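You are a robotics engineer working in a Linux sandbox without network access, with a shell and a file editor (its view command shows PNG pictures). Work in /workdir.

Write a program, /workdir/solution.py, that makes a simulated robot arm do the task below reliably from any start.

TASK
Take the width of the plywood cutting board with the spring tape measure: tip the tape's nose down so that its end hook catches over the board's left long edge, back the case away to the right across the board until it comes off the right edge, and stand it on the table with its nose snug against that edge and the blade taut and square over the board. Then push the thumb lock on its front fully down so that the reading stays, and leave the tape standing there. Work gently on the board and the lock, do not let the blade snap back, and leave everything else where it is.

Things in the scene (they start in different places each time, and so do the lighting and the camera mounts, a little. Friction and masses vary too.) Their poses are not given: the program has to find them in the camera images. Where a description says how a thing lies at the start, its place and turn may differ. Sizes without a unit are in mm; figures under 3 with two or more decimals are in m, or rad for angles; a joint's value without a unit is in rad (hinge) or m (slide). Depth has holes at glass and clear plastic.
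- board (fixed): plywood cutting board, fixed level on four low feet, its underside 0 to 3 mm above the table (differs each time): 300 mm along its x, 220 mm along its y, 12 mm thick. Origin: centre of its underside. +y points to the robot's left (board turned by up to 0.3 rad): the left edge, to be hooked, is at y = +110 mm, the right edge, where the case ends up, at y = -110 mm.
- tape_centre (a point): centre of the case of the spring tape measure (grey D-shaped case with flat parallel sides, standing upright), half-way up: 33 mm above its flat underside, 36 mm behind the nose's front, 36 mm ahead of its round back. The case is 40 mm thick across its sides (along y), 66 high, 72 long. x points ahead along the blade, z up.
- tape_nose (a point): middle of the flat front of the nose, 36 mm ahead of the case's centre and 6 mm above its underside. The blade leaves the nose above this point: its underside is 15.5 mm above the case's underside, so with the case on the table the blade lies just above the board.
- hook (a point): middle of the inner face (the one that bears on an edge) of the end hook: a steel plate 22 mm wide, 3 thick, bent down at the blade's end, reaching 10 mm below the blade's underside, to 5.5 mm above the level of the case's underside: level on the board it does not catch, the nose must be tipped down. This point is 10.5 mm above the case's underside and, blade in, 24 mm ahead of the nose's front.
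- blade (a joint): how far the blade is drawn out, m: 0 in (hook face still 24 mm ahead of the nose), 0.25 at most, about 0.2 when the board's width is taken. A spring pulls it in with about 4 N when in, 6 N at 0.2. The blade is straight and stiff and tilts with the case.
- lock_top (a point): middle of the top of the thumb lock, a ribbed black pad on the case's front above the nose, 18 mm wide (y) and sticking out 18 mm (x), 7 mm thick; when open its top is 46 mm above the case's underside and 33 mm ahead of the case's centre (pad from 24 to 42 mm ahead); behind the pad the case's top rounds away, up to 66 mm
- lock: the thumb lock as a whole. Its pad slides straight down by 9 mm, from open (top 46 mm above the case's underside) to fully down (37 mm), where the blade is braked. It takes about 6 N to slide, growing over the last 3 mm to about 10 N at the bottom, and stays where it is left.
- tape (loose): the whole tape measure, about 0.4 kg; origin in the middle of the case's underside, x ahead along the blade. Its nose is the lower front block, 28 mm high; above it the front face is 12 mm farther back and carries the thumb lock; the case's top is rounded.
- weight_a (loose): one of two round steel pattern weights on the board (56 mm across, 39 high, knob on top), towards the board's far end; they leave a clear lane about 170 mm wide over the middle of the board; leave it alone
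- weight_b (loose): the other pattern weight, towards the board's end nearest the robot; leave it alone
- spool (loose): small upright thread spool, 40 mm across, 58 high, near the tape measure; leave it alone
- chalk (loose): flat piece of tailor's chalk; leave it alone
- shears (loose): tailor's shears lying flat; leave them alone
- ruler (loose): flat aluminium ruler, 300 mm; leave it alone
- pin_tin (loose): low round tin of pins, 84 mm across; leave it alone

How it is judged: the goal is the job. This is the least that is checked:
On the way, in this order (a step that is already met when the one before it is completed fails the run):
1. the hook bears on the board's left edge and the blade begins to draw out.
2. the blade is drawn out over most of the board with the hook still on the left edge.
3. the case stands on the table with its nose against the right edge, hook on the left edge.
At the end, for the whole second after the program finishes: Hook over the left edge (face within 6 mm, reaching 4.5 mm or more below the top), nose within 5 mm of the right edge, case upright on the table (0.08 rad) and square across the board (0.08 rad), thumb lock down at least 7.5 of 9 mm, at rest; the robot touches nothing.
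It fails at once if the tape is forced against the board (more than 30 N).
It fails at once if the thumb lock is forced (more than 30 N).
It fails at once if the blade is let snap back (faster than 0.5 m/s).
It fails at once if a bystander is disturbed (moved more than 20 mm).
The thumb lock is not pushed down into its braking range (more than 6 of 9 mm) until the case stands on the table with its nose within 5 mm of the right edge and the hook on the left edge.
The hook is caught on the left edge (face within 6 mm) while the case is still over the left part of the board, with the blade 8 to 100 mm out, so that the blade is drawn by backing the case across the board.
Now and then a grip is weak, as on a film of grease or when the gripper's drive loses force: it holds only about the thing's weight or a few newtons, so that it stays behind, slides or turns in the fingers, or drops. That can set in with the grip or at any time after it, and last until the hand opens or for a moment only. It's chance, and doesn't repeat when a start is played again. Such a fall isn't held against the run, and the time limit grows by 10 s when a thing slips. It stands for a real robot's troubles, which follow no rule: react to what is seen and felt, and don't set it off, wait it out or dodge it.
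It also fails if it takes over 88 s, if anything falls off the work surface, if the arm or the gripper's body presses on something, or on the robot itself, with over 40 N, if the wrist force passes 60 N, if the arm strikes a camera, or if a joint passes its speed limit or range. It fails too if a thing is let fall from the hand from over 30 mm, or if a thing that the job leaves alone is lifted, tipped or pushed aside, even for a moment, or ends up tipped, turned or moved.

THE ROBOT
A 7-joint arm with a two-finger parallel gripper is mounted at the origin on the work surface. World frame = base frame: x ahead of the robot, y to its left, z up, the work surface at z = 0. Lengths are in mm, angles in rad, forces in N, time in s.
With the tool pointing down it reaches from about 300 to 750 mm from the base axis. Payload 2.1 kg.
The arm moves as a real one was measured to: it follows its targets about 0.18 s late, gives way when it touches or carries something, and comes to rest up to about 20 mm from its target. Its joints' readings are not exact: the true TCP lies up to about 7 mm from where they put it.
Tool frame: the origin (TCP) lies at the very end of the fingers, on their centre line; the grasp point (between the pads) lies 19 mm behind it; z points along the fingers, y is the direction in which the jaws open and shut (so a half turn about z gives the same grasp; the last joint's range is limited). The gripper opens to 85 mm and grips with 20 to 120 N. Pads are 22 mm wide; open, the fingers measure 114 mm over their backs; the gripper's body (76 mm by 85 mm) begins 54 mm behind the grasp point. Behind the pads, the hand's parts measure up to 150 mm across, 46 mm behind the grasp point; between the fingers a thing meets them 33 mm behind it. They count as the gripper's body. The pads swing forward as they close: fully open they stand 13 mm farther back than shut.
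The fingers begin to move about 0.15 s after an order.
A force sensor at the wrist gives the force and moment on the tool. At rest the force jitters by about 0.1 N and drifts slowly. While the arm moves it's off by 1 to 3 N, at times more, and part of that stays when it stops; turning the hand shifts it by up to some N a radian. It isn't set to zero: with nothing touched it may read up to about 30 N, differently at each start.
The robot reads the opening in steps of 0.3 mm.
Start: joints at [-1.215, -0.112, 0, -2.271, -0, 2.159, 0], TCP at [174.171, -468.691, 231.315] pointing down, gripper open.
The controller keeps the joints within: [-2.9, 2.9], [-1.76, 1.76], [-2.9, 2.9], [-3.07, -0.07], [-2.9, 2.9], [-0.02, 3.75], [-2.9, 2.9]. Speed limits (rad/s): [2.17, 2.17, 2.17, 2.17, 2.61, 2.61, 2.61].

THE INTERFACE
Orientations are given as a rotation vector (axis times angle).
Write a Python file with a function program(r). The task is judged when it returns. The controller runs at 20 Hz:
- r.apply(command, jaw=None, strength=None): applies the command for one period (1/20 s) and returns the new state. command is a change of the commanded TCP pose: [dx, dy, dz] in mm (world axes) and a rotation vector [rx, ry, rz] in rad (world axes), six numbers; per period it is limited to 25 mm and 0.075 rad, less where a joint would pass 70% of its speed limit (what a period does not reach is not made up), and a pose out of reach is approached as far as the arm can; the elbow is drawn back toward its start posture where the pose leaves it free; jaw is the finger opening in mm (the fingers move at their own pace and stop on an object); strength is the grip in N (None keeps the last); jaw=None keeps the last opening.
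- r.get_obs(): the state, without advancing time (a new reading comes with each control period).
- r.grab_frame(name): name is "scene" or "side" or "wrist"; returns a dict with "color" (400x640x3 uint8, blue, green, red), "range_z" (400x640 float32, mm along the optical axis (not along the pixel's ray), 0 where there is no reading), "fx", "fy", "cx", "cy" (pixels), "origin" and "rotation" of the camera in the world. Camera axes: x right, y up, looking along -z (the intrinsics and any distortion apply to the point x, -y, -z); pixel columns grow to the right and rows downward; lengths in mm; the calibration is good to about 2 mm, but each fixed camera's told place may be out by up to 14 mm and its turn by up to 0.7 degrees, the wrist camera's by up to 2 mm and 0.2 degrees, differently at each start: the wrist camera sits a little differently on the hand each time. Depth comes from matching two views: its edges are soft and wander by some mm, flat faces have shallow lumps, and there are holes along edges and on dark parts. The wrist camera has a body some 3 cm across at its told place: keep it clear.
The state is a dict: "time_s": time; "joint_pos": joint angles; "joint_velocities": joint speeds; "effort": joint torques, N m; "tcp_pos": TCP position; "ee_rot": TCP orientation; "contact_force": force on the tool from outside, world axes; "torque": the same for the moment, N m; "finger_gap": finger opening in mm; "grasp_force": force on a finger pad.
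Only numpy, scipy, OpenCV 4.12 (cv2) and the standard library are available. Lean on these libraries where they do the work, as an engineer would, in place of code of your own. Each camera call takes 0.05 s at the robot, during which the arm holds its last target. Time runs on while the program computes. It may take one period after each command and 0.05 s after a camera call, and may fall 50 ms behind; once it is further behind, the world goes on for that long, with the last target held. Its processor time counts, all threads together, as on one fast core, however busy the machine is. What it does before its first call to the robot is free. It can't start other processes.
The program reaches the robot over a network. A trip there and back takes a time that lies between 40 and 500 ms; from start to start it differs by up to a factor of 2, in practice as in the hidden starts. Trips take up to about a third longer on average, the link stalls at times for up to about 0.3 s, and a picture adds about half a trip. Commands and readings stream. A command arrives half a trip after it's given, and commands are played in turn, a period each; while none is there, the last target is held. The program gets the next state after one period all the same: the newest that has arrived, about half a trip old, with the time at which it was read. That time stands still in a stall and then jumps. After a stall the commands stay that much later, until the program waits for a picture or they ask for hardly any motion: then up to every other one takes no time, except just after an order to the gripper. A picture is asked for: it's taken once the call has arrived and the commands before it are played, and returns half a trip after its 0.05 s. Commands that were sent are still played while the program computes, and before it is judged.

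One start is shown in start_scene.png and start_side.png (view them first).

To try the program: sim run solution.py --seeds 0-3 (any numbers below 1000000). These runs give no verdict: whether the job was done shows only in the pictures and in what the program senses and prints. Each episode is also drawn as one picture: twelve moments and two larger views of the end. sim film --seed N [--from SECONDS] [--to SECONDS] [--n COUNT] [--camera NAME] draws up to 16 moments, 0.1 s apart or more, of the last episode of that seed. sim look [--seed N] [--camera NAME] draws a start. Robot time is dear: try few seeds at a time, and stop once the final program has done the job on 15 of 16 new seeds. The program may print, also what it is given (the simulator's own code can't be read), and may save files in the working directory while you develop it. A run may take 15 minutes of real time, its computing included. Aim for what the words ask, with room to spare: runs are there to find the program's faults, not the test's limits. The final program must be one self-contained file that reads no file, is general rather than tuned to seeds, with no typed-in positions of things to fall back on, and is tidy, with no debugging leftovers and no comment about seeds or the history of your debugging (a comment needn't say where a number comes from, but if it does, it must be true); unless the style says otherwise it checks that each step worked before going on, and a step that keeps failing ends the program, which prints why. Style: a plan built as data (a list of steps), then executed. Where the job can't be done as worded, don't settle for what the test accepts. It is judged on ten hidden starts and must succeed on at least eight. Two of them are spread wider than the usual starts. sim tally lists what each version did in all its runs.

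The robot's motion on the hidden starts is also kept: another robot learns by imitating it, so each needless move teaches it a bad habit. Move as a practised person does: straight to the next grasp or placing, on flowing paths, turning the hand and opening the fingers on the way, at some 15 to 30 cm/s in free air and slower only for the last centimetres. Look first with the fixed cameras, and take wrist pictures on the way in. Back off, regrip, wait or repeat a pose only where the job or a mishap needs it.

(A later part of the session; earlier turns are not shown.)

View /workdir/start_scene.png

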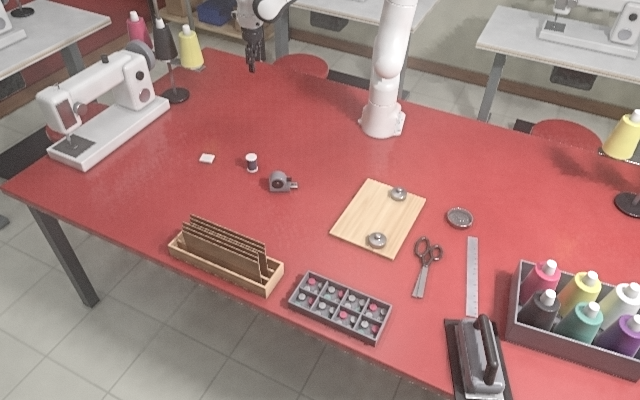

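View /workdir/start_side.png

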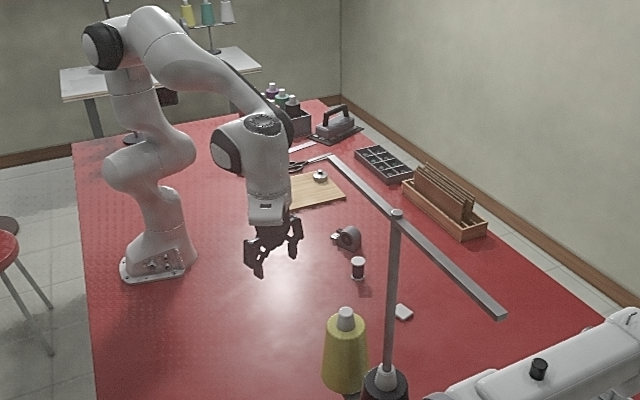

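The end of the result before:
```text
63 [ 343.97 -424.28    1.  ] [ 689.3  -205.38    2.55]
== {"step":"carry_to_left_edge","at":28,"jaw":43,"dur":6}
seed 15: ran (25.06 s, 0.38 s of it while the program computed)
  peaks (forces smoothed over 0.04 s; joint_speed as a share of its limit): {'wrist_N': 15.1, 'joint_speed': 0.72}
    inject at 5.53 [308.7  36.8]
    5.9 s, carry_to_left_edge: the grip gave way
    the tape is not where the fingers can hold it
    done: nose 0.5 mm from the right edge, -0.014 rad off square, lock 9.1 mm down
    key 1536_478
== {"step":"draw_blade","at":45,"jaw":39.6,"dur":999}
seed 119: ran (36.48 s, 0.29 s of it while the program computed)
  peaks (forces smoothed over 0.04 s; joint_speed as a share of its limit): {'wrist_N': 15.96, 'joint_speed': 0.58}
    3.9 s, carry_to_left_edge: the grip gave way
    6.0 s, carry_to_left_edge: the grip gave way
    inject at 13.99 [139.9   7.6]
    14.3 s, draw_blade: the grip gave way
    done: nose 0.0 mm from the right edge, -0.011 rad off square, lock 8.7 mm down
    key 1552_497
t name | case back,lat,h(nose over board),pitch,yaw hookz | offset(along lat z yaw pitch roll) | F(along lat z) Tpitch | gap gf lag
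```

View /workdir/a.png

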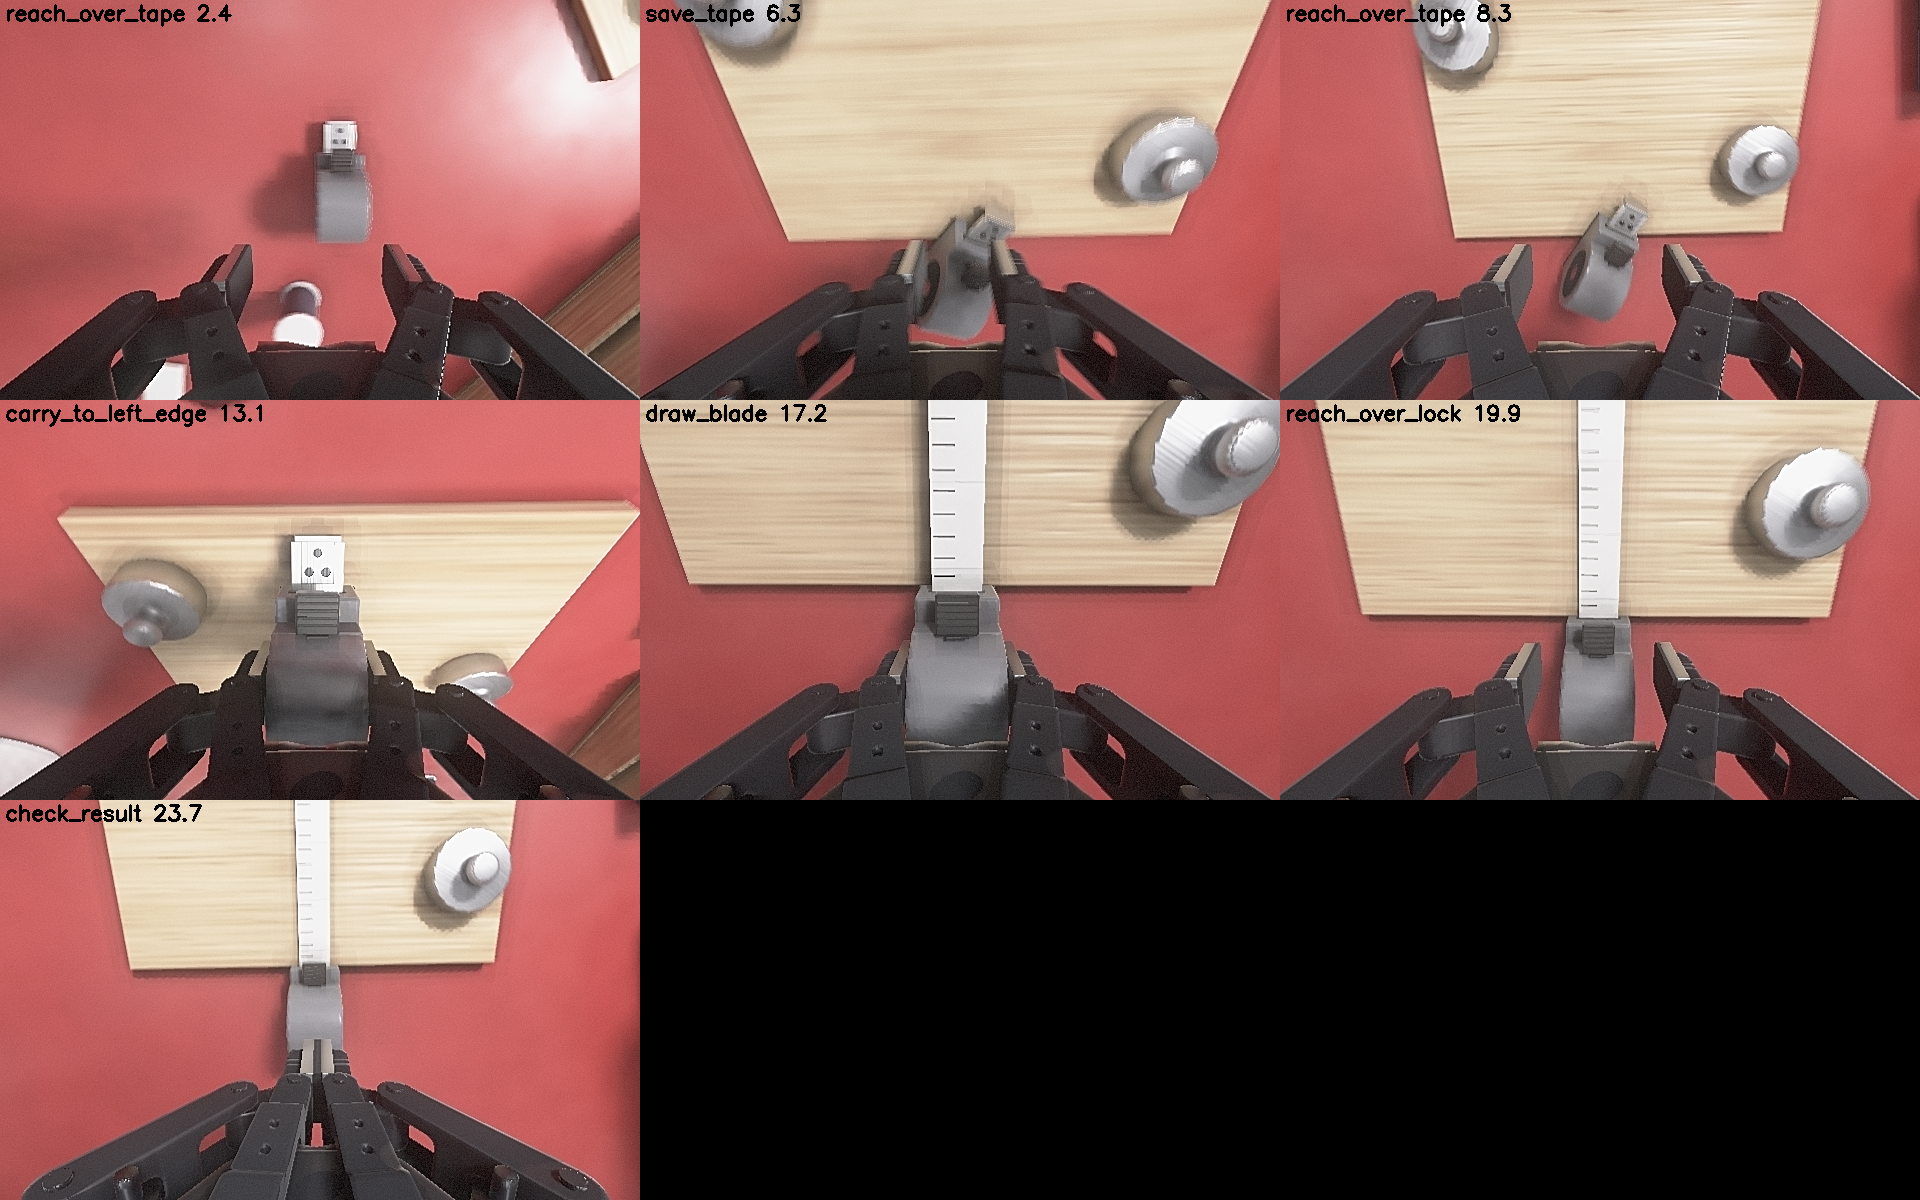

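```bash
cd /workdir; python3 show.py 1552_497 2 3.5 9.5 | cut -c1-62,108-; python3 show.py 1552_497 4 14 21 | cut -c1-62,108-
```

```text
t name | case back,lat,h(nose over board),pitch,yaw hookz | oft z) Tpitch | gap gf lag
 3.51 grasp_cas  599.2   51.2    6.1  0.003 -0.053   20.1 |   0.0    0.1    0.2  -0.11 |   60.6    0.0    5.2
 3.60 grasp_cas  599.3   51.3    6.0  0.004 -0.053   19.4 |   0.1    0.3    0.3  -0.12 |   47.4    0.0    5.2
 3.71 carry_to_  562.1   49.2  -13.0  0.001 -0.052    1.8 |   0.1   -0.3   -2.8  -0.09 |   38.9  110.6    5.2
 3.81 carry_to_  562.1   49.4  -13.4  0.002 -0.052    1.1 |   0.0   -0.3    1.8  -0.11 |   38.9  112.2    5.2
 3.91 carry_to_  562.1   49.4  -13.6  0.003 -0.051    0.3 |   0.6    0.2    1.3  -0.34 |   39.7   32.5    5.2
 4.00 save_tape  562.2   49.4  -13.6  0.004 -0.051   -0.3 |   0.4    0.8    1.5  -0.25 |   39.7   22.0    5.2
 4.42 save_tape  601.1   49.8   25.2  0.013 -0.074   32.7 |   0.6    0.9   -0.5  -0.15 |   39.7   14.4    5.2
 4.53 save_tape  600.9   49.9   27.1  0.014 -0.074   34.0 |   0.5    0.2   -1.3   0.02 |   39.7   21.4    5.2
 4.62 save_tape  600.7   50.0   27.0  0.014 -0.075   34.2 |   0.1   -0.0    0.7  -0.10 |   43.1    0.0    5.2
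 4.72 grasp_cas  599.5   50.5   26.4  0.012 -0.075   34.7 |   0.0   -0.2    0.3  -0.13 |   54.7    0.0    5.2
 4.83 grasp_cas  598.4   50.9   25.8  0.011 -0.075   35.0 |   0.3   -0.0    0.5  -0.12 |   54.9    0.0    5.2
 4.86 grasp_cas  598.0   51.1   25.6  0.010 -0.075   35.2 |   0.2    0.2    0.2  -0.13 |   55.5    0.0    5.2
 5.03 grasp_cas  595.8   51.8   22.6  0.004 -0.075   36.0 |   0.2    0.2    0.6  -0.11 |   63.0    0.0    5.2
 5.12 grasp_cas  594.8   51.9   18.2  0.001 -0.077   33.3 |   0.3    0.6    0.2  -0.12 |   63.0    0.0    5.2
 5.22 grasp_cas  594.5   52.1   13.5 -0.000 -0.078   29.3 |   0.4   -0.0   -0.0  -0.11 |   63.0    0.0    5.2
 5.33 grasp_cas  594.6   52.4    9.3 -0.000 -0.078   25.0 |   0.3   -0.2   -0.2  -0.11 |   63.0    0.0    5.2
 5.42 grasp_cas  594.7   52.7    6.6 -0.000 -0.078   22.1 |   0.1   -0.0   -0.3  -0.13 |   63.0    0.0    5.2
 5.52 grasp_cas  595.0   52.5    5.6  0.000 -0.076   21.1 |   0.2    0.1    0.1  -0.11 |   63.0    0.0    5.2
 5.62 grasp_cas  595.6   52.0    5.8  0.001 -0.074   20.7 |   0.3    0.1    0.4  -0.09 |   58.4    0.0    5.2
 5.72 grasp_cas  596.3   51.3    6.2  0.002 -0.073   20.3 |   0.2   -0.6    1.0   0.07 |   42.3    0.8    5.2
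 5.83 carry_to_  560.8   47.6  -13.8  0.000 -0.072    1.7 |   1.3    1.5    2.1  -0.45 |   38.9  112.4    5.2
 5.92 carry_to_  560.8   47.5  -13.8  0.001 -0.072    1.4 |   0.9    0.3    2.0  -0.37 |   38.9  111.8    5.2
 6.03 carry_to_  560.8   47.6  -14.0  0.001 -0.071    1.1 |   0.9    0.3    1.3  -0.23 |   39.7   33.0    5.2
 6.12 save_tape  560.9   47.5  -13.9  0.000 -0.071    1.6 |   0.6    0.7   -1.6  -0.18 |   39.9   14.2    5.2
 6.47 save_tape  598.6   48.8   25.5  0.002 -0.073   39.8 |   0.2    0.6   -0.0  -0.15 |   39.9    9.0    5.2
 6.57 save_tape  598.8   48.4   27.2  0.003 -0.073   40.9 |   0.0    0.5   -0.7  -0.11 |   39.7   13.7    5.2
 6.67 save_tape  598.8   48.4   27.1  0.003 -0.073   41.0 |   0.2    0.1    0.2  -0.14 |   43.4    0.0    5.2
 6.76 grasp_cas  598.4   48.2   27.1  0.002 -0.073   41.4 |   0.3   -0.1    0.1  -0.11 |   54.7    0.0    5.2
 6.87 grasp_cas  597.9   48.0   27.0  0.002 -0.073   41.6 |   0.1   -0.3    0.2  -0.09 |   54.9    0.0    5.2
 6.97 grasp_cas  597.0   48.8   26.1  0.001 -0.072   41.2 |   0.0    0.4    0.3  -0.10 |   62.7    0.0    5.2
 7.07 grasp_cas  596.0   49.8   22.8 -0.001 -0.071   39.1 |   0.3    0.3    0.7  -0.11 |   63.0    0.0    5.2
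 7.17 grasp_cas  595.5   50.2   17.1 -0.002 -0.071   33.6 |   0.1   -0.6    0.6  -0.11 |   63.0    0.0    5.2
 7.25 grasp_cas  595.3   50.6   11.8 -0.002 -0.070   28.3 |   0.4   -0.3   -0.4  -0.10 |   63.0    0.0    5.2
 7.35 grasp_cas  595.0   51.2    6.7 -0.002 -0.070   23.4 |   0.1    0.1    0.2  -0.11 |   63.0    0.0    5.2
 7.35 grasp_cas  595.0   51.2    6.7 -0.002 -0.070   23.4 |   0.1    0.1    0.2  -0.11 |   63.0    0.0    5.2
 7.57 grasp_cas  594.9   51.8    3.8 -0.002 -0.070   20.4 |   0.2    0.2    0.3  -0.09 |   61.6    0.0    5.2
 7.67 grasp_cas  595.0   51.8    3.9 -0.002 -0.070   20.3 |   1.3   -0.2    1.9  -0.38 |   47.4    3.1    5.2
 7.76 grasp_cas  595.7   50.0    5.0  0.001 -0.069   19.9 |   0.3   -0.8   -1.8  -0.12 |   38.9  110.6    5.2
 7.87 carry_to_  560.1   47.8  -13.8 -0.000 -0.069    1.7 |   0.1    0.0    2.0  -0.19 |   38.9  111.7    5.2
 7.97 carry_to_  560.1   47.8  -13.8  0.000 -0.069    1.6 |   0.2   -0.3    1.7  -0.25 |   38.9  111.7    5.2
 8.07 carry_to_  560.1   47.8  -13.9  0.000 -0.069    1.5 |   0.1   -0.2    2.0  -0.26 |   38.9  111.7    5.2
 8.17 carry_to_  560.2   47.6  -13.7  0.001 -0.069    1.5 |   0.1    0.1   -4.1  -0.14 |   38.9  111.5    5.2
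 8.27 carry_to_  560.6   47.4  -11.5  0.001 -0.069    3.2 |   0.0   -0.3   -5.4  -0.11 |   38.9  111.5    5.2
 8.37 carry_to_  560.6   47.9   -2.8 -0.001 -0.073   13.1 |   0.2   -0.1   -5.4  -0.11 |   38.9  111.5    5.2
 8.47 carry_to_  560.5   48.2   12.8 -0.002 -0.075   29.5 |   0.7    1.0   -4.1   0.01 |   38.9  111.5    5.5
 8.57 carry_to_  556.5   46.9   29.4  0.001 -0.067   44.4 |   1.9    0.7   -1.9   0.24 |   38.9  111.5    5.9
 8.67 carry_to_  541.7   42.5   40.3  0.006 -0.062   52.7 |   2.8   -0.3   -2.3   0.25 |   38.9  111.4    6.2
 8.77 carry_to_  515.4   38.8   43.7  0.010 -0.059   54.0 |   0.9    0.8   -2.8   0.01 |   38.9  111.5    6.5
 8.85 carry_to_  489.7   36.1   43.2  0.017 -0.055   50.4 |   0.1   -0.1   -4.1  -0.16 |   38.9  111.4    6.7
 8.97 carry_to_  453.0   32.4   40.6  0.028 -0.047   43.4 |   0.8   -0.6   -4.0  -0.26 |   38.9  111.3    6.8
 9.07 carry_to_  423.1   29.7   38.4  0.038 -0.041   37.9 |   0.9    0.2   -4.7  -0.29 |   38.9  111.2    6.9
 9.17 carry_to_  395.1   27.0   36.7  0.048 -0.035   33.3 |   0.5   -0.4   -3.4  -0.30 |   38.9  111.2    6.9
 9.26 carry_to_  370.4   24.1   35.5  0.057 -0.031   29.7 |   0.3   -0.1   -4.4  -0.31 |   38.9  111.1    6.9
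 9.37 carry_to_  341.6   20.1   35.1  0.069 -0.025   27.1 |   0.5   -0.5   -3.8  -0.31 |   38.9  111.1    7.0
 9.46 carry_to_  316.9   17.8   35.0  0.078 -0.020   25.8 |   0.9   -0.1   -4.3  -0.38 |   38.9  111.1    7.0
t name | case back,lat,h(nose over board),pitch,yaw hookz | oft z) Tpitch | gap gf lag
14.16 draw_blad  157.6    2.1    7.2  0.162  0.006   -2.9 |   6.8    1.3   -1.6  -2.70 |   38.9  111.5    7.3
14.36 save_tape  179.5    2.5    6.4  0.143  0.007   -3.8 |   6.7    1.2   -3.5  -2.51 |   39.7   29.4    7.3
14.78 save_tape  194.0   -4.5    6.4  0.105  0.001    1.5 |   5.7    0.7   -3.0  -2.30 |   39.7   29.4    7.3
14.97 save_tape  193.3   -4.2    6.5  0.107  0.002    1.4 |   4.9   -0.3   -2.9  -2.17 |   39.7   29.3    7.3
15.18 save_tape  182.2   -3.4    6.8  0.128 -0.002   -1.0 |   4.7   -0.8   -3.0  -2.22 |   39.7   29.3    7.3
15.26 save_tape  173.8   -2.9    7.9  0.136 -0.005   -0.3 |   5.2   -0.9   -4.2  -2.04 |   39.7   29.3    7.3
15.57 save_tape  143.8   -2.7    8.1  0.165 -0.005   -0.2 |   6.1   -1.5   -2.8  -2.34 |   39.7   29.3    7.3
15.77 save_tape  138.2   -3.2    7.5  0.177 -0.003   -1.5 |   3.7   -1.0   -2.8  -2.18 |   39.7   29.4    7.3
15.97 save_tape  119.2   -2.8    9.0  0.215 -0.006   -1.2 |   4.0   -1.7   -2.4  -2.22 |   39.7   29.3    7.3
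16.18 save_tape   95.8   -1.7    9.3  0.268 -0.006   -0.9 |   4.5   -1.9   -2.4  -2.45 |   39.7   29.4    7.3
16.38 save_tape   76.2   -1.4    9.2  0.332 -0.004   -0.6 |   4.8   -1.5   -1.7  -2.61 |   39.7   29.5    7.3
16.57 save_tape   59.9   -1.3    7.2  0.396 -0.001   -1.1 |   5.2   -1.7   -0.9  -2.70 |   39.7   29.6    7.3
16.77 save_tape   46.6   -1.1    5.1  0.465  0.003   -0.9 |   4.9   -2.5   -0.7  -2.84 |   39.7   29.6    7.3
16.98 save_tape   33.2   -0.1    0.7  0.513  0.008   -0.2 |   5.6   -1.1    2.5  -2.13 |   39.7   30.0    7.3
17.18 save_tape   29.7    0.4    0.9  0.534  0.013    1.3 |   2.4   -0.5   -1.0  -1.98 |   39.7   29.3    7.3
17.38 save_tape   21.1    0.7    1.0  0.536  0.016    6.5 |   0.0    0.1   -2.2  -1.46 |   39.7   29.1    7.3
17.57 save_tape   19.9    1.5    1.0  0.544  0.014    7.1 |   0.0   -0.4   -1.0  -1.24 |   39.7   29.1    7.3
17.77 save_tape   20.0    1.5    0.9  0.503 -0.001    7.6 |   0.4    0.2   -0.1  -0.89 |   39.7   29.3    7.3
17.98 save_tape   24.3    1.9    1.8  0.299 -0.002   10.6 |   1.0    0.1   -4.3  -1.22 |   39.7   28.9    7.7
18.17 save_tape   44.1    2.0    7.6  0.087 -0.010   19.4 |   2.5    0.1   -2.6  -0.31 |   39.7   28.9    7.9
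18.38 save_tape   92.6    2.7   21.0  0.037 -0.019   33.0 |   2.2   -0.5   -3.8   0.10 |   39.7   28.9    7.9
18.57 save_tape   87.9    3.0   17.9  0.031 -0.012   30.7 |   1.1   -0.1   -0.1   0.16 |   39.7   28.6    7.9
18.77 save_tape   85.8    2.7   18.0  0.028 -0.009   31.1 |   0.1   -0.1    0.9  -0.16 |   50.4    0.0    7.9
18.98 save_tape   84.2    2.6   18.1  0.026 -0.007   31.4 |   0.0    0.1    0.4  -0.14 |   63.0    0.0    7.9
19.16 save_tape   83.9    2.8   18.1  0.026 -0.006   31.4 |   0.3    0.1    0.3  -0.12 |   63.0    0.0    7.9
19.38 save_tape   80.4   -0.6   28.2  0.025 -0.004   41.7 |   0.8    0.1   -0.5  -0.15 |   63.0    0.0    7.9
19.56 reach_ove   78.9   -2.3   57.6  0.028 -0.005   70.9 |   0.4    0.4    0.7  -0.13 |   63.0    0.0    8.1
19.77 reach_ove   77.9   -3.2   78.4  0.024 -0.006   92.0 |   0.0   -0.2    1.1  -0.15 |   63.0    0.0    8.3
20.38 grasp_cas  102.2    2.0  124.6  0.002 -0.025  139.9 |   0.5    0.0    0.5  -0.13 |   63.0    0.0    8.3
20.58 grasp_cas  103.5    5.2  121.2  0.004 -0.025  136.2 |   0.4    0.2    1.0  -0.07 |   63.0    0.0    8.3
20.78 grasp_cas   98.4    2.6  102.5 -0.000 -0.020  118.0 |   0.7   -0.4    1.3  -0.09 |   63.0    0.0    8.3
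20.98 grasp_cas   91.4    1.3   67.6 -0.001 -0.008   83.2 |   0.1    0.3   -0.3  -0.12 |   63.0    0.0    7.3
```

```bash
cd /workdir; python3 -m pyflakes solution.py 2>/dev/null; sim run solution.py --seeds 2000-2007 | grep -v -e printed
```

```bash
cd /workdir; sim run solution.py --seeds 2008-2015 | grep -v -e printed; sim tally | tail -4
```

```text
seed 2000: ran (26.28 s, 0.17 s of it while the program computed)
  peaks (forces smoothed over 0.04 s; joint_speed as a share of its limit): {'wrist_N': 15.89, 'joint_speed': 0.6}
    8.3 s, draw_blade: the blade's pull fell off
    the hook has come off and the blade has run in
    done: nose -0.1 mm from the right edge, -0.009 rad off square, lock 8.9 mm down
seed 2001: ran (18.92 s, 0.12 s of it while the program computed)
  peaks (forces smoothed over 0.04 s; joint_speed as a share of its limit): {'wrist_N': 14.4, 'joint_speed': 0.47}
    done: nose 0.7 mm from the right edge, 0.004 rad off square, lock 9.1 mm down
seed 2002: ran (18.67 s, 0.16 s of it while the program computed)
  peaks (forces smoothed over 0.04 s; joint_speed as a share of its limit): {'wrist_N': 15.81, 'joint_speed': 0.53}
    done: nose 0.4 mm from the right edge, -0.007 rad off square, lock 8.9 mm down
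seed 2003: ran (19.29 s, 0.11 s of it while the program computed)
  peaks (forces smoothed over 0.04 s; joint_speed as a share of its limit): {'wrist_N': 15.93, 'joint_speed': 0.42}
    done: nose 0.4 mm from the right edge, -0.010 rad off square, lock 8.9 mm down
seed 2004: ran (19.22 s, 0.16 s of it while the program computed)
  peaks (forces smoothed over 0.04 s; joint_speed as a share of its limit): {'wrist_N': 15.57, 'joint_speed': 0.43}
    done: nose 0.6 mm from the right edge, -0.022 rad off square, lock 9.0 mm down
seed 2005: ran (18.52 s, 0.09 s of it while the program computed)
  peaks (forces smoothed over 0.04 s; joint_speed as a share of its limit): {'wrist_N': 15.9, 'joint_speed': 0.52}
    done: nose 0.7 mm from the right edge, -0.008 rad off square, lock 9.0 mm down
seed 2006: ran (19.42 s, 0.12 s of it while the program computed)
  peaks (forces smoothed over 0.04 s; joint_speed as a share of its limit): {'wrist_N': 17.76, 'joint_speed': 0.38}
    done: nose 0.6 mm from the right edge, -0.014 rad off square, lock 9.1 mm down
seed 2007: ran (18.52 s, 0.16 s of it while the program computed)
  peaks (forces smoothed over 0.04 s; joint_speed as a share of its limit): {'wrist_N': 17.09, 'joint_speed': 0.63}
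    done: nose -0.2 mm from the right edge, -0.015 rad off square, lock 9.0 mm down
seed 2000 drawn, picture: /workdir/pics/film_85_2000.png
seed 2001 drawn, picture: /workdir/pics/film_85_2001.png
seed 2002 drawn, picture: /workdir/pics/film_85_2002.png
seed 2003 drawn, picture: /workdir/pics/film_85_2003.png
seed 2004 drawn, picture: /workdir/pics/film_85_2004.png
seed 2005 drawn, picture: /workdir/pics/film_85_2005.png
seed 2006 drawn, picture: /workdir/pics/film_85_2006.png
seed 2007 drawn, picture: /workdir/pics/film_85_2007.png
8 run
```

```text
seed 2008: ran (18.79 s, 0.16 s of it while the program computed)
  peaks (forces smoothed over 0.04 s; joint_speed as a share of its limit): {'wrist_N': 15.57, 'joint_speed': 0.47}
    done: nose 0.6 mm from the right edge, -0.003 rad off square, lock 8.8 mm down
seed 2009: ran (19.27 s, 0.17 s of it while the program computed)
  peaks (forces smoothed over 0.04 s; joint_speed as a share of its limit): {'wrist_N': 15.67, 'joint_speed': 0.4}
    done: nose 0.7 mm from the right edge, -0.003 rad off square, lock 8.8 mm down
seed 2010: ran (19.23 s, 0.17 s of it while the program computed)
  peaks (forces smoothed over 0.04 s; joint_speed as a share of its limit): {'wrist_N': 15.76, 'joint_speed': 0.5}
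    done: nose 0.3 mm from the right edge, -0.008 rad off square, lock 9.1 mm down
seed 2011: ran (20.22 s, 0.12 s of it while the program computed)
  peaks (forces smoothed over 0.04 s; joint_speed as a share of its limit): {'wrist_N': 15.8, 'joint_speed': 0.46}
    done: nose 0.5 mm from the right edge, -0.009 rad off square, lock 8.9 mm down
seed 2012: ran (17.57 s, 0.12 s of it while the program computed)
  peaks (forces smoothed over 0.04 s; joint_speed as a share of its limit): {'wrist_N': 15.6, 'joint_speed': 0.5}
    done: nose 0.1 mm from the right edge, -0.024 rad off square, lock 9.0 mm down
seed 2013: ran (19.75 s, 0.17 s of it while the program computed)
  peaks (forces smoothed over 0.04 s; joint_speed as a share of its limit): {'wrist_N': 15.84, 'joint_speed': 0.47}
    done: nose -0.1 mm from the right edge, -0.008 rad off square, lock 9.0 mm down
seed 2014: ran (18.16 s, 0.15 s of it while the program computed)
  peaks (forces smoothed over 0.04 s; joint_speed as a share of its limit): {'wrist_N': 14.38, 'joint_speed': 0.42}
    done: nose 0.2 mm from the right edge, -0.014 rad off square, lock 8.9 mm down
seed 2015: ran (18.2 s, 0.11 s of it while the program computed)
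  peaks (forces smoothed over 0.04 s; joint_speed as a share of its limit): {'wrist_N': 15.91, 'joint_speed': 0.46}
    done: nose 0.8 mm from the right edge, -0.036 rad off square, lock 9.0 mm down
seed 2008 drawn, picture: /workdir/pics/film_93_2008.png
seed 2009 drawn, picture: /workdir/pics/film_93_2009.png
seed 2010 drawn, picture: /workdir/pics/film_93_2010.png
seed 2011 drawn, picture: /workdir/pics/film_93_2011.png
seed 2012 drawn, picture: /workdir/pics/film_93_2012.png
seed 2013 drawn, picture: /workdir/pics/film_93_2013.png
seed 2014 drawn, picture: /workdir/pics/film_93_2014.png
seed 2015 drawn, picture: /workdir/pics/film_93_2015.png
8 run
version 9, dev.py: 8 runs, on seeds 104,108,112-114,117-118,126; peak wrist force 17 N, highest fall 0 mm, largest shift of a thing to be left alone 0 mm
version 10, dev.py: 6 runs, on seeds 10,14-15,109,119,124; peak wrist force 18 N, highest fall 20 mm, largest shift of a thing to be left alone 0 mm
version 11, dev.py: 2 runs, on seeds 15,119; peak wrist force 16 N, highest fall 2 mm, largest shift of a thing to be left alone 0 mm
version 12, solution.py as it stands: 16 runs, on seeds 2000-2015; peak wrist force 18 N, highest fall 1 mm, largest shift of a thing to be left alone 0 mm
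```

```bash
cd /workdir; sim film --seed 2000 --from 7.3 --to 8.8 --n 16 --camera wrist; cp pics/part_*_2000.png b.png; cat solution.py tail.py > dev.py; sim run dev.py --seeds 2000 | tee o.txt; python3 show.py $(awk '/key/{print $2}' o.txt) 2 6 10.5
```

View /workdir/b.png

```text
picture: /workdir/pics/part_3_2000.png
seed 2000: ran (18.38 s, 0.16 s of it while the program computed)
  peaks (forces smoothed over 0.04 s; joint_speed as a share of its limit): {'wrist_N': 17.02, 'joint_speed': 0.45}
  printed:
    done: nose -0.2 mm from the right edge, -0.013 rad off square, lock 9.0 mm down
    key 1541_523
seed 2000 drawn, picture: /workdir/pics/film_94_2000.png
1 run
t name | case back,lat,h(nose over board),pitch,yaw hookz | offset(along lat z yaw pitch roll) | F(along lat z) Tpitch | gap gf lag
 6.03 carry_to_   48.7    6.1   25.6  0.474  0.012   18.0 |    0.7   -1.4    2.1     -4      4      5 |    0.6    0.2   -2.1  -1.38 |   38.9  111.1    4.2
 6.12 carry_to_   34.6    4.7   23.1  0.504  0.016   21.8 |    0.8   -1.0    2.2     -3      3      5 |    1.4   -0.4   -3.8  -1.49 |   38.9  111.1    4.2
 6.22 carry_to_   23.7    3.8   20.4  0.527  0.021   24.5 |    1.0   -0.6    2.1     -1      2      5 |    0.5   -0.2   -3.3  -1.57 |   38.9  111.1    4.2
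 6.45 lower_hoo    1.7    2.9   19.0  0.550 -0.010   36.1 |    2.1   -0.4    1.3      4      0      6 |    0.0   -0.3   -3.2  -1.53 |   38.9  111.1    4.2
 6.55 lower_hoo    4.0    1.8   19.6  0.551 -0.014   35.3 |    2.7   -0.4    0.7      8     -1      6 |   -0.4   -0.2   -2.8  -1.46 |   38.9  111.1    4.2
 6.65 lower_hoo    7.1    1.1   19.9  0.554 -0.019   33.7 |    2.7   -0.5    0.3     10     -1      6 |   -0.4   -0.4   -2.7  -1.48 |   38.9  111.1    4.2
 6.76 lower_hoo   10.2    0.3   18.6  0.557 -0.021   30.5 |    2.5   -0.7    0.2     11     -1      6 |   -0.9   -0.3   -2.6  -1.41 |   38.9  111.1    4.2
 6.86 lower_hoo   12.0   -0.8   14.4  0.554 -0.016   25.2 |    2.2   -0.8    0.3     11     -1      5 |   -0.5   -0.3   -2.3  -1.44 |   38.9  111.1    4.2
 6.95 lower_hoo   13.5   -0.7    9.3  0.552 -0.012   19.2 |    2.0   -0.9    0.5     10     -0      4 |   -0.9   -0.3   -3.1  -1.48 |   38.9  111.1    4.2
 7.05 lower_hoo   14.5   -0.0    4.3  0.552 -0.008   13.6 |    1.8   -1.0    0.8      8     -0      4 |   -0.6   -0.2   -3.2  -1.48 |   38.9  111.1    4.2
 7.15 lower_hoo   14.8    0.4    0.9  0.553 -0.004   10.0 |    1.4   -0.9    0.9      7      0      3 |   -0.3   -0.5   -3.3  -1.50 |   38.9  111.1    4.2
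 7.26 draw_blad   14.8    0.4   -0.1  0.556 -0.002    8.9 |    1.0   -0.8    1.0      7      0      3 |   -0.6   -0.4   -2.2  -1.34 |   38.9  111.2    4.2
 7.35 draw_blad   14.5   -0.0    0.0  0.558 -0.001    9.2 |    0.7   -0.7    1.0      7      0      3 |   -0.6   -0.2   -3.0  -1.47 |   38.9  111.2    4.2
 7.46 draw_blad   14.6   -0.5   -0.1  0.560 -0.000    9.0 |    0.4   -0.8    1.2      7      0      2 |   -0.1   -0.2   -2.0  -1.48 |   38.9  111.2    4.2
 7.56 draw_blad   15.9   -1.0   -0.2  0.561 -0.002    8.2 |    0.3   -0.9    1.3      7      0      1 |    0.2    0.2   -0.6  -1.41 |   38.9  111.2    4.2
 7.65 draw_blad   18.3   -1.8   -0.2  0.562 -0.005    6.7 |    0.3   -1.0    1.3      6      0     -0 |    0.9    0.0   -0.3  -1.46 |   38.9  111.2    4.2
 7.75 draw_blad   23.8   -2.2   -0.1  0.565 -0.010    3.1 |    0.4   -1.3    1.3      5      0     -2 |    2.4    0.8   -1.4  -2.37 |   38.9  111.4    4.2
 7.85 draw_blad   26.2   -3.1   -0.0  0.560 -0.007    1.9 |    0.4   -1.7    1.4      3      0     -3 |    5.6    0.8   -1.1  -2.93 |   38.9  111.7    4.2
 7.96 draw_blad   28.1   -3.2    0.3  0.555 -0.005    1.1 |    0.6   -2.1    1.4      3      0     -5 |    5.7    0.1   -1.4  -3.06 |   38.9  111.7    4.2
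 8.06 draw_blad   31.6   -3.5    1.0  0.551 -0.002   -0.2 |    1.1   -2.5    1.4      2      0     -7 |    6.8    0.9    0.8  -3.24 |   38.9  111.7    4.2
 8.15 draw_blad   34.3   -3.2    2.6  0.539  0.001    0.1 |    1.7   -2.9    1.5      2      0     -9 |    5.5   -0.2   -1.8  -3.06 |   38.9  111.8    4.2
 8.25 draw_blad   38.4   -3.0    3.4  0.510  0.002   -0.3 |    2.3   -3.2    1.7      2      0    -11 |    6.2   -0.3   -0.8  -3.12 |   38.9  111.7    4.2
 8.35 draw_blad   44.4   -2.7    4.4  0.469  0.003   -0.8 |    3.0   -3.5    1.7      3      0    -12 |    7.0   -0.1   -0.7  -3.10 |   38.9  111.7    4.2
 8.46 draw_blad   53.8   -2.2    6.2  0.426  0.003   -1.2 |    3.7   -3.7    1.8      3      0    -12 |    6.6    0.2    0.1  -3.07 |   38.9  111.7    4.2
 8.55 draw_blad   62.8   -1.8    8.0  0.394  0.003   -1.3 |    4.0   -3.9    2.0      3      0    -12 |    5.6   -0.8    0.0  -2.98 |   38.9  111.7    4.2
 8.65 draw_blad   72.4   -1.3    9.2  0.359  0.002   -1.4 |    4.2   -4.1    2.2      4      0    -12 |    5.4   -0.3   -0.4  -2.93 |   38.9  111.7    4.2
 8.76 draw_blad   82.5   -0.9    9.5  0.321  0.002   -1.6 |    4.4   -4.2    2.5      4      0    -12 |    5.9   -0.2    0.6  -2.97 |   38.9  111.7    4.2
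 8.85 draw_blad   91.8   -0.6    9.4  0.289  0.003   -1.7 |    4.5   -4.2    2.7      4      0    -12 |    6.3    0.1    0.8  -3.02 |   38.9  111.7    4.2
 8.94 draw_blad  101.9   -0.3    9.4  0.262  0.003   -1.9 |    4.6   -4.3    2.9      4      0    -12 |    5.9    0.8    0.9  -3.04 |   38.9  111.7    4.2
 9.05 draw_blad  114.4    0.1    9.4  0.235  0.003   -2.1 |    4.7   -4.3    3.1      5      0    -12 |    5.4    0.1    1.0  -3.05 |   38.9  111.7    4.2
 9.05 draw_blad  114.4    0.1    9.4  0.235  0.003   -2.1 |    4.7   -4.3    3.2      5      0    -12 |    5.4    0.1    1.0  -3.05 |   38.9  111.7    4.2
 9.26 draw_blad  137.8    1.2    9.7  0.200  0.001   -2.4 |    4.7   -4.3    3.2      5      0    -12 |    4.7    0.4    0.8  -2.89 |   38.9  111.7    4.2
 9.35 draw_blad  144.0    1.6    9.9  0.196 -0.001   -2.8 |    4.7   -4.1    3.5      5      0    -12 |    4.7    0.9    1.6  -2.96 |   38.9  111.6    4.2
 9.45 draw_blad  146.2    1.8   10.1  0.188 -0.001   -1.9 |    4.8   -3.9    3.9      5      0    -12 |    6.1   -0.2   -0.7  -2.80 |   38.9  111.6    4.2
 9.55 draw_blad  151.3    2.4   10.2  0.177 -0.003   -1.2 |    5.1   -3.7    4.2      4      0    -11 |    6.5   -1.4   -2.3  -2.48 |   38.9  111.3    4.2
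 9.66 draw_blad  162.3    3.3    9.6  0.165 -0.005   -1.7 |    5.5   -3.5    4.5      4      0    -11 |    6.2   -0.5   -0.9  -2.63 |   38.9  111.3    4.2
 9.75 draw_blad  173.1    4.1    8.7  0.154 -0.007   -2.5 |    5.9   -3.1    4.7      3      0    -11 |    6.6    0.3   -0.4  -2.88 |   38.9  111.3    4.2
 9.86 draw_blad  185.9    4.1    8.1  0.143 -0.006   -3.0 |    6.2   -2.6    4.8      3      0    -11 |    6.2    0.0   -0.2  -3.03 |   38.9  111.5    4.2
 9.95 draw_blad  196.2    3.5    7.7  0.135 -0.001   -3.4 |    6.6   -2.2    4.8      2      0    -11 |    6.2    0.2    0.4  -3.10 |   38.9  111.5    4.2
10.06 draw_blad  207.3    2.9    7.1  0.127  0.003   -3.9 |    7.0   -2.0    4.9      3      0    -11 |    6.1    1.2    0.2  -3.20 |   38.9  111.5    4.2
10.43 stand_cas  226.8   -7.2    6.9  0.088  0.008    2.5 |    7.3   -1.6    4.7      4      0    -10 |    6.1    1.5    1.5  -3.35 |   38.9  111.6    4.2
```

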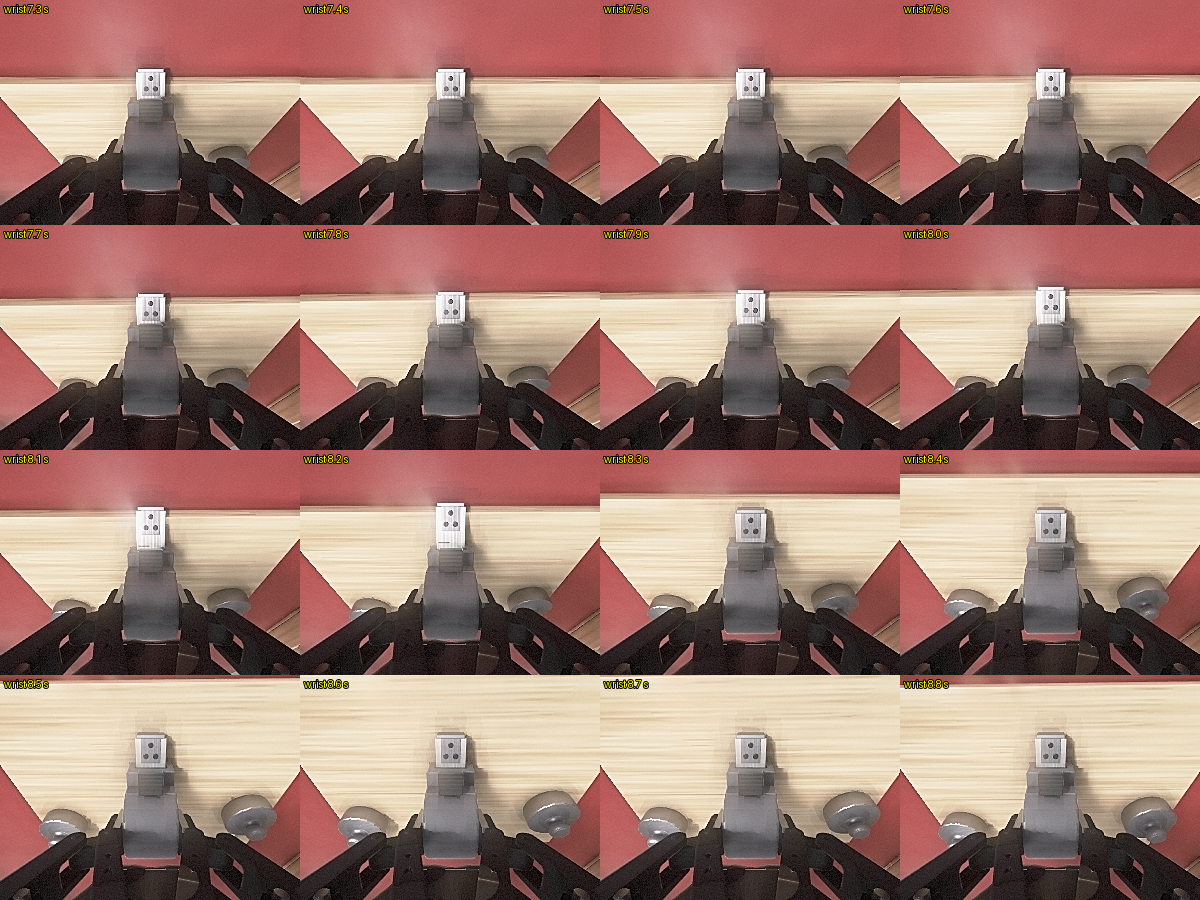

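View /workdir/pics/film_93_2015.png

```bash
cd /workdir; sed -n '/^def blade_is_out/,/def case_at/p' solution.py; grep -n -i -E 'seed|debug|open\(|pickle' solution.py; mkdir -p dev; mv d v*.py id*.py ex1.py grab.py common.py show.py sig.py tail.py inj.* dev.py keys.txt o.txt a.png b.png dev/; rm -rf __pycache__; ls; sim tally | tail -3
```

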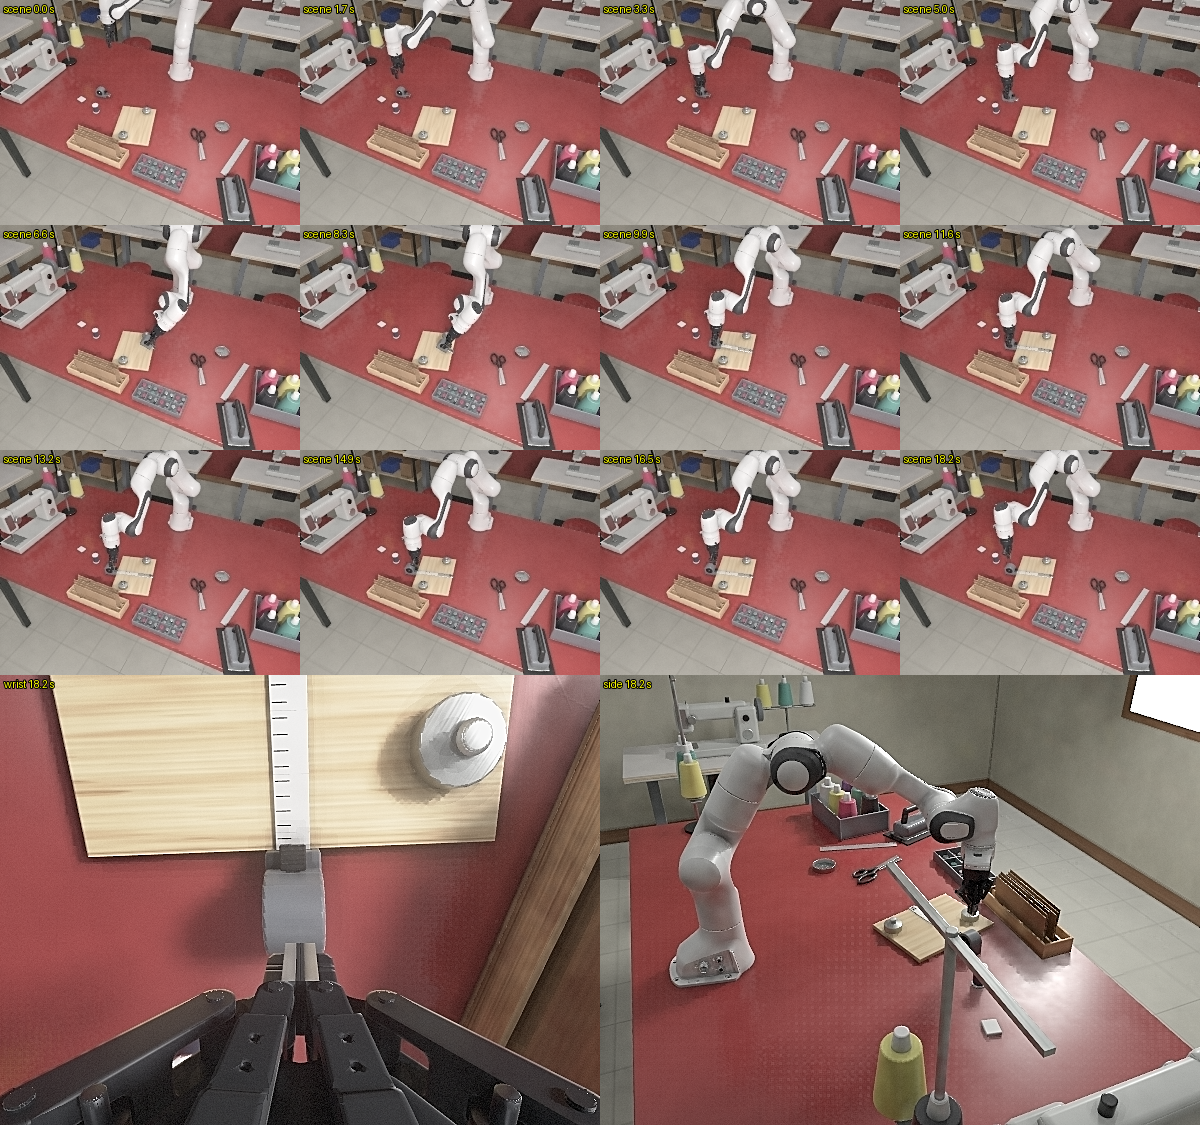

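```text
def blade_is_out(view, tape):
    """Whether the strip ahead of the nose shows blade rather than wood."""
    strip = (HOOK_X + 10, -6, BLADE_Z - 6), (HOOK_X + 50, 6, BLADE_Z + 8)
    return len(points_in(view, tape, *strip, ~view.wood)) > max(30, len(points_in(view, tape, *strip, view.wood)))


def lock_travel(view, tape):
    """How far the lock's pad is down."""
    pad = points_in(view, tape, (29, -6, 31), (40, 6, 52))
    require(len(pad) > 5, "the lock is not in view")
    return LOCK_OPEN_Z - np.median(pad[:, Z])


# ---------------------------------------------------------------- moving

def route(start, *legs):
    """Poses, one a period, through the legs (pose, speed), with corners and ends eased."""
    poses, times = [start], [0.0]
    for target, speed in legs:
        change = target - poses[-1]
        times.append(times[-1] + max(np.linalg.norm(change[:3]) / speed,
                                     np.linalg.norm(change[3:]) / TURN_SPEED, 1e-6))
        poses.append(target)
    window = np.hanning(9)[1:-1]
    ticks = PERIOD * np.arange(2 - len(window), np.ceil(times[-1] / PERIOD) + len(window))
    return np.column_stack([np.convolve(np.interp(ticks, times, axis), window / window.sum(), "valid")
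                            for axis in np.transpose(poses)])


class Give:
    """How far the soft arm stays behind its command, from friction, damping, mass and load."""

    # Links as modified Denavit-Hartenberg (a, d, alpha) in m, up to the flange
    LINKS = [(0, 0.333, 0), (0, 0, -np.pi / 2), (0, 0.316, np.pi / 2), (0.0825, 0, np.pi / 2),
             (-0.0825, 0.384, -np.pi / 2), (0, 0, np.pi / 2), (0.088, 0.107, np.pi / 2)]
    # A spring model of the arm (N, m, s), with friction, damping, mass and sag after recorded moves
    JOINT_SPRING = np.diag([40.0, 30, 50, 25, 35, 25, 10])
    FLANGE_SPRING = np.diag([400.0, 400, 400, 15, 15, 15])
    FRICTION = np.array([0.25, 0.85, 0.2, 0.85, 0.5, 0.28, 0.17])
    DAMPING = np.array([1.0, 3.8, 3.5, 2.9, 0.0, 0.8, 0.55])
    MASS = 2.0
    SAG = np.array([0, 0, -3.4])
    LOAD_SHARE = 0.82
    PLAY = 0.004    # joint travel over which friction builds up

    def __init__(self):
        self.rubbing = np.zeros(7)
        self.travel = np.zeros(7)

    def _jacobians(self, state):
        """At the flange and at the TCP."""
        frame, origins, axes = np.eye(4), [], []
        for (a, d, alpha), q in zip(self.LINKS, state["joint_pos"]):
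            ca, sa, c, s = np.cos(alpha), np.sin(alpha), np.cos(q), np.sin(q)
            frame = frame @ [[c, -s, 0, a], [s * ca, c * ca, -sa, -sa * d],
                             [s * sa, c * sa, ca, ca * d], [0, 0, 0, 1]]
            origins.append(frame[:3, 3])
            axes.append(frame[:3, 2])
        return [np.c_[np.cross(axes, point - np.array(origins)), axes].T
                for point in (frame[:3, 3], state["tcp_pos"] / 1000)]

    def lead(self, state, motion, load):
        """The twist to add to a command that moves on by the twist `motion` under `load`."""
        units = np.repeat([1000, 1], 3)
        flange, tcp = self._jacobians(state)
        travel = np.linalg.pinv(tcp) @ (motion / units)
        self.rubbing = np.clip(self.rubbing + travel / self.PLAY, -1, 1)
        inertia = self.MASS * flange[:3] @ (travel - self.travel) / PERIOD ** 2
        self.travel = travel
        torque = (self.FRICTION * self.rubbing + self.DAMPING * travel / PERIOD
                  + flange[:3].T @ (inertia - self.SAG) - self.LOAD_SHARE * tcp[:3].T @ load)
        stiffness = self.JOINT_SPRING + flange.T @ self.FLANGE_SPRING @ flange
        return units * (tcp @ np.linalg.solve(stiffness, torque))


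def twist(a, b):
    """Shift and rotation vector from pose a to pose b, in world axes."""
    return np.r_[b[:3] - a[:3], (turn_of(b) * turn_of(a).inv()).as_rotvec()]


class Arm:
    """Streams hand poses, leading them by the arm's expected give and by the error still left."""

    FLIP = Rotation.from_euler("y", np.pi)      # hand frame to tool frame
    LEVER = np.array([1, 1, 1, 200, 200, 200])  # mm that a mm or a rad of error counts for
    MEMORY = 24                                 # periods

    def __init__(self, robot):
        self.robot = robot
        self.state = robot.get_obs()
        self.fresh = False
        self.tilt, self.table_z = Rotation.identity(), 0.0
        self.command = self._reading()
        self.sent = deque([self.command] * self.MEMORY, self.MEMORY)
        self.give, self.lead = Give(), np.zeros(6)
        self.load = np.zeros(3)     # force expected on the hand
        self.offset = pose()        # error that the lead leaves
        self.lag = 4.5              # periods from a command to its reading
        self.zero = self.state["contact_force"]
        self.forces = deque([self.zero] * 3, 3)
        # The wrist camera's told place on the hand, taken while the arm is still at rest
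        frame, hand = self.picture("wrist"), self._reading()
        self.mount_place = to_local(hand, frame["origin"])
        self.mount_turn = turn_of(hand).inv() * Rotation.from_rotvec(frame["rotation"])

    def _reading(self):
        return make_pose(self.state["tcp_pos"], Rotation.from_rotvec(self.state["ee_rot"]) * self.FLIP)

    def _levelled(self, p):
        return make_pose(p[:3] - (0, 0, self.table_z), self.tilt * turn_of(p))

    @property
    def hand(self):
        """Where the hand was last read to be, over the table as last seen."""
        return self._levelled(self._reading())

    @property
    def goal(self):
        """Where the hand is expected to come to rest."""
        return self._levelled(self.command + self.offset)

    @property
    def force(self):
        return np.mean(self.forces, axis=0) - self.zero

    def tare(self):
        self.zero = np.mean(self.forces, axis=0)

    def step(self, goal, yielding=(), jaw=None, strength=None):
        """One period towards the goal. Along the hand's `yielding` axes contact is not fought."""
        goal = make_pose(goal[:3] + (0, 0, self.table_z), self.tilt.inv() * turn_of(goal))
        if self.fresh:
            self._learn(yielding)
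        command = goal - self.offset
        motion = twist(self.command, command)
        change = 0.6 * (self.give.lead(self.state, motion, self.load) - self.lead)
        before = self.state["time_s"]
        self.state = self.robot.apply(motion + change, jaw, strength)
        self.fresh = self.state["time_s"] > before
        self.command, self.lead = command, self.lead + change
        self.sent.appendleft(command)
        self.forces.append(self.state["contact_force"])

    def _learn(self, yielding):
        """Compare the reading with the earlier command it answers, allowing for a varying lag."""
        sent = np.array(self.sent)
        lags = np.arange(1, self.MEMORY - 1, 0.25)
        past = np.column_stack([np.interp(lags, np.arange(self.MEMORY), axis) for axis in sent.T])
        errors = self._reading() - self.offset - past
        best = np.argmin(((errors * self.LEVER) ** 2).sum(axis=1) + (2.5 * (lags - self.lag)) ** 2)
        index = int(lags[best])
        speed = np.linalg.norm((sent[index] - sent[index + 1]) * self.LEVER) / PERIOD
        if speed > 150:
            self.lag += 0.1 * (lags[best] - self.lag)
        heading = Rotation.from_euler("z", self.command[YAW])
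        error = np.r_[heading.inv().apply(errors[best, :3]), errors[best, 3:]]
        error[list(yielding)] = 0
        error = np.clip(error, -6 / self.LEVER, 6 / self.LEVER)
        gain = 0.12 / (1 + (speed / 130) ** 2)
        self.offset = self.offset + gain * np.r_[heading.apply(error[:3]), error[3:]]

    def picture(self, camera):
        before = self.state["time_s"]
        frame = self.robot.grab_frame(camera)
        self.state = self.robot.get_obs()
        periods = round((self.state["time_s"] - before) / PERIOD)
        self.sent.extendleft([self.command] * periods)
        self.forces.extend([self.state["contact_force"]] * periods)
        return frame

    def look(self):
        """A wrist picture, which also levels the arm's frame: (view, hand pose at that instant)."""
        frame = self.picture("wrist")
        camera = Rotation.from_rotvec(frame["rotation"])
        turn = camera * self.mount_turn.inv()
        position = frame["origin"] - turn.apply(self.mount_place)
        view = View(frame, position)
        self.tilt, self.table_z = view.tilt, view.table_z
        return view, self._levelled(make_pose(position, turn))


class Job:
    """What is known of the scene, and the moves that the steps are made of."""

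    def __init__(self, robot):
        self.arm = Arm(robot)
        self.board = self.tape = self.free = None
        self.far_things = self.near_things = None   # obstacle points: fixed camera, wrist camera
        self.grip = None        # the tape in the hand's frame, while it is held
        self.slipped = False    # it has been seen to move in this grip
        self.hooked = False
        self.lane = 0.0         # where along the board the width is taken
        self.press_force, self.lock_down = PRESS_FORCE, None

    def hand_for(self, p):
        """Moves are given for the tape while it is held, otherwise for the hand."""
        return p if self.grip is None else compose(p, relative(self.grip, pose()))

    def carried(self, hand):
        return hand if self.grip is None else compose(hand, self.grip)

    def move(self, *legs, until=None, yielding=(), jaw=None, load=None):
        """Follow the legs, until a condition is met. `load` gives the force expected at a pose."""
        for p in route(self.carried(self.arm.goal), *legs):
            if load:
                self.expect(load(p))
            self.arm.step(self.hand_for(p), yielding, jaw)
            jaw = None
            if until and until():
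                return

    def hold(self, until, seconds, yielding=(), jaw=None, strength=None):
        """Keep the goal until the condition is met; returns whether it was."""
        goal = self.arm.goal
        for _ in range(round(seconds / PERIOD)):
            self.arm.step(goal, yielding, jaw, strength)
            jaw = strength = None
            if until():
                return True
        return False

    def expect(self, force):
        """Brace the arm for a force given in the board's axes."""
        self.arm.load = turn_of(self.board).apply(force)

    def case_at(self, back, height, pitch):
dev
pics
solution.py
start_scene.png
start_side.png
version 11, dev.py: 2 runs, on seeds 15,119; peak wrist force 16 N, highest fall 2 mm, largest shift of a thing to be left alone 0 mm
version 12, solution.py as it stands: 16 runs, on seeds 2000-2015; peak wrist force 18 N, highest fall 1 mm, largest shift of a thing to be left alone 0 mm
version 13, dev.py: 1 runs, on seeds 2000; peak wrist force 17 N, highest fall 0 mm, largest shift of a thing to be left alone 0 mm
```

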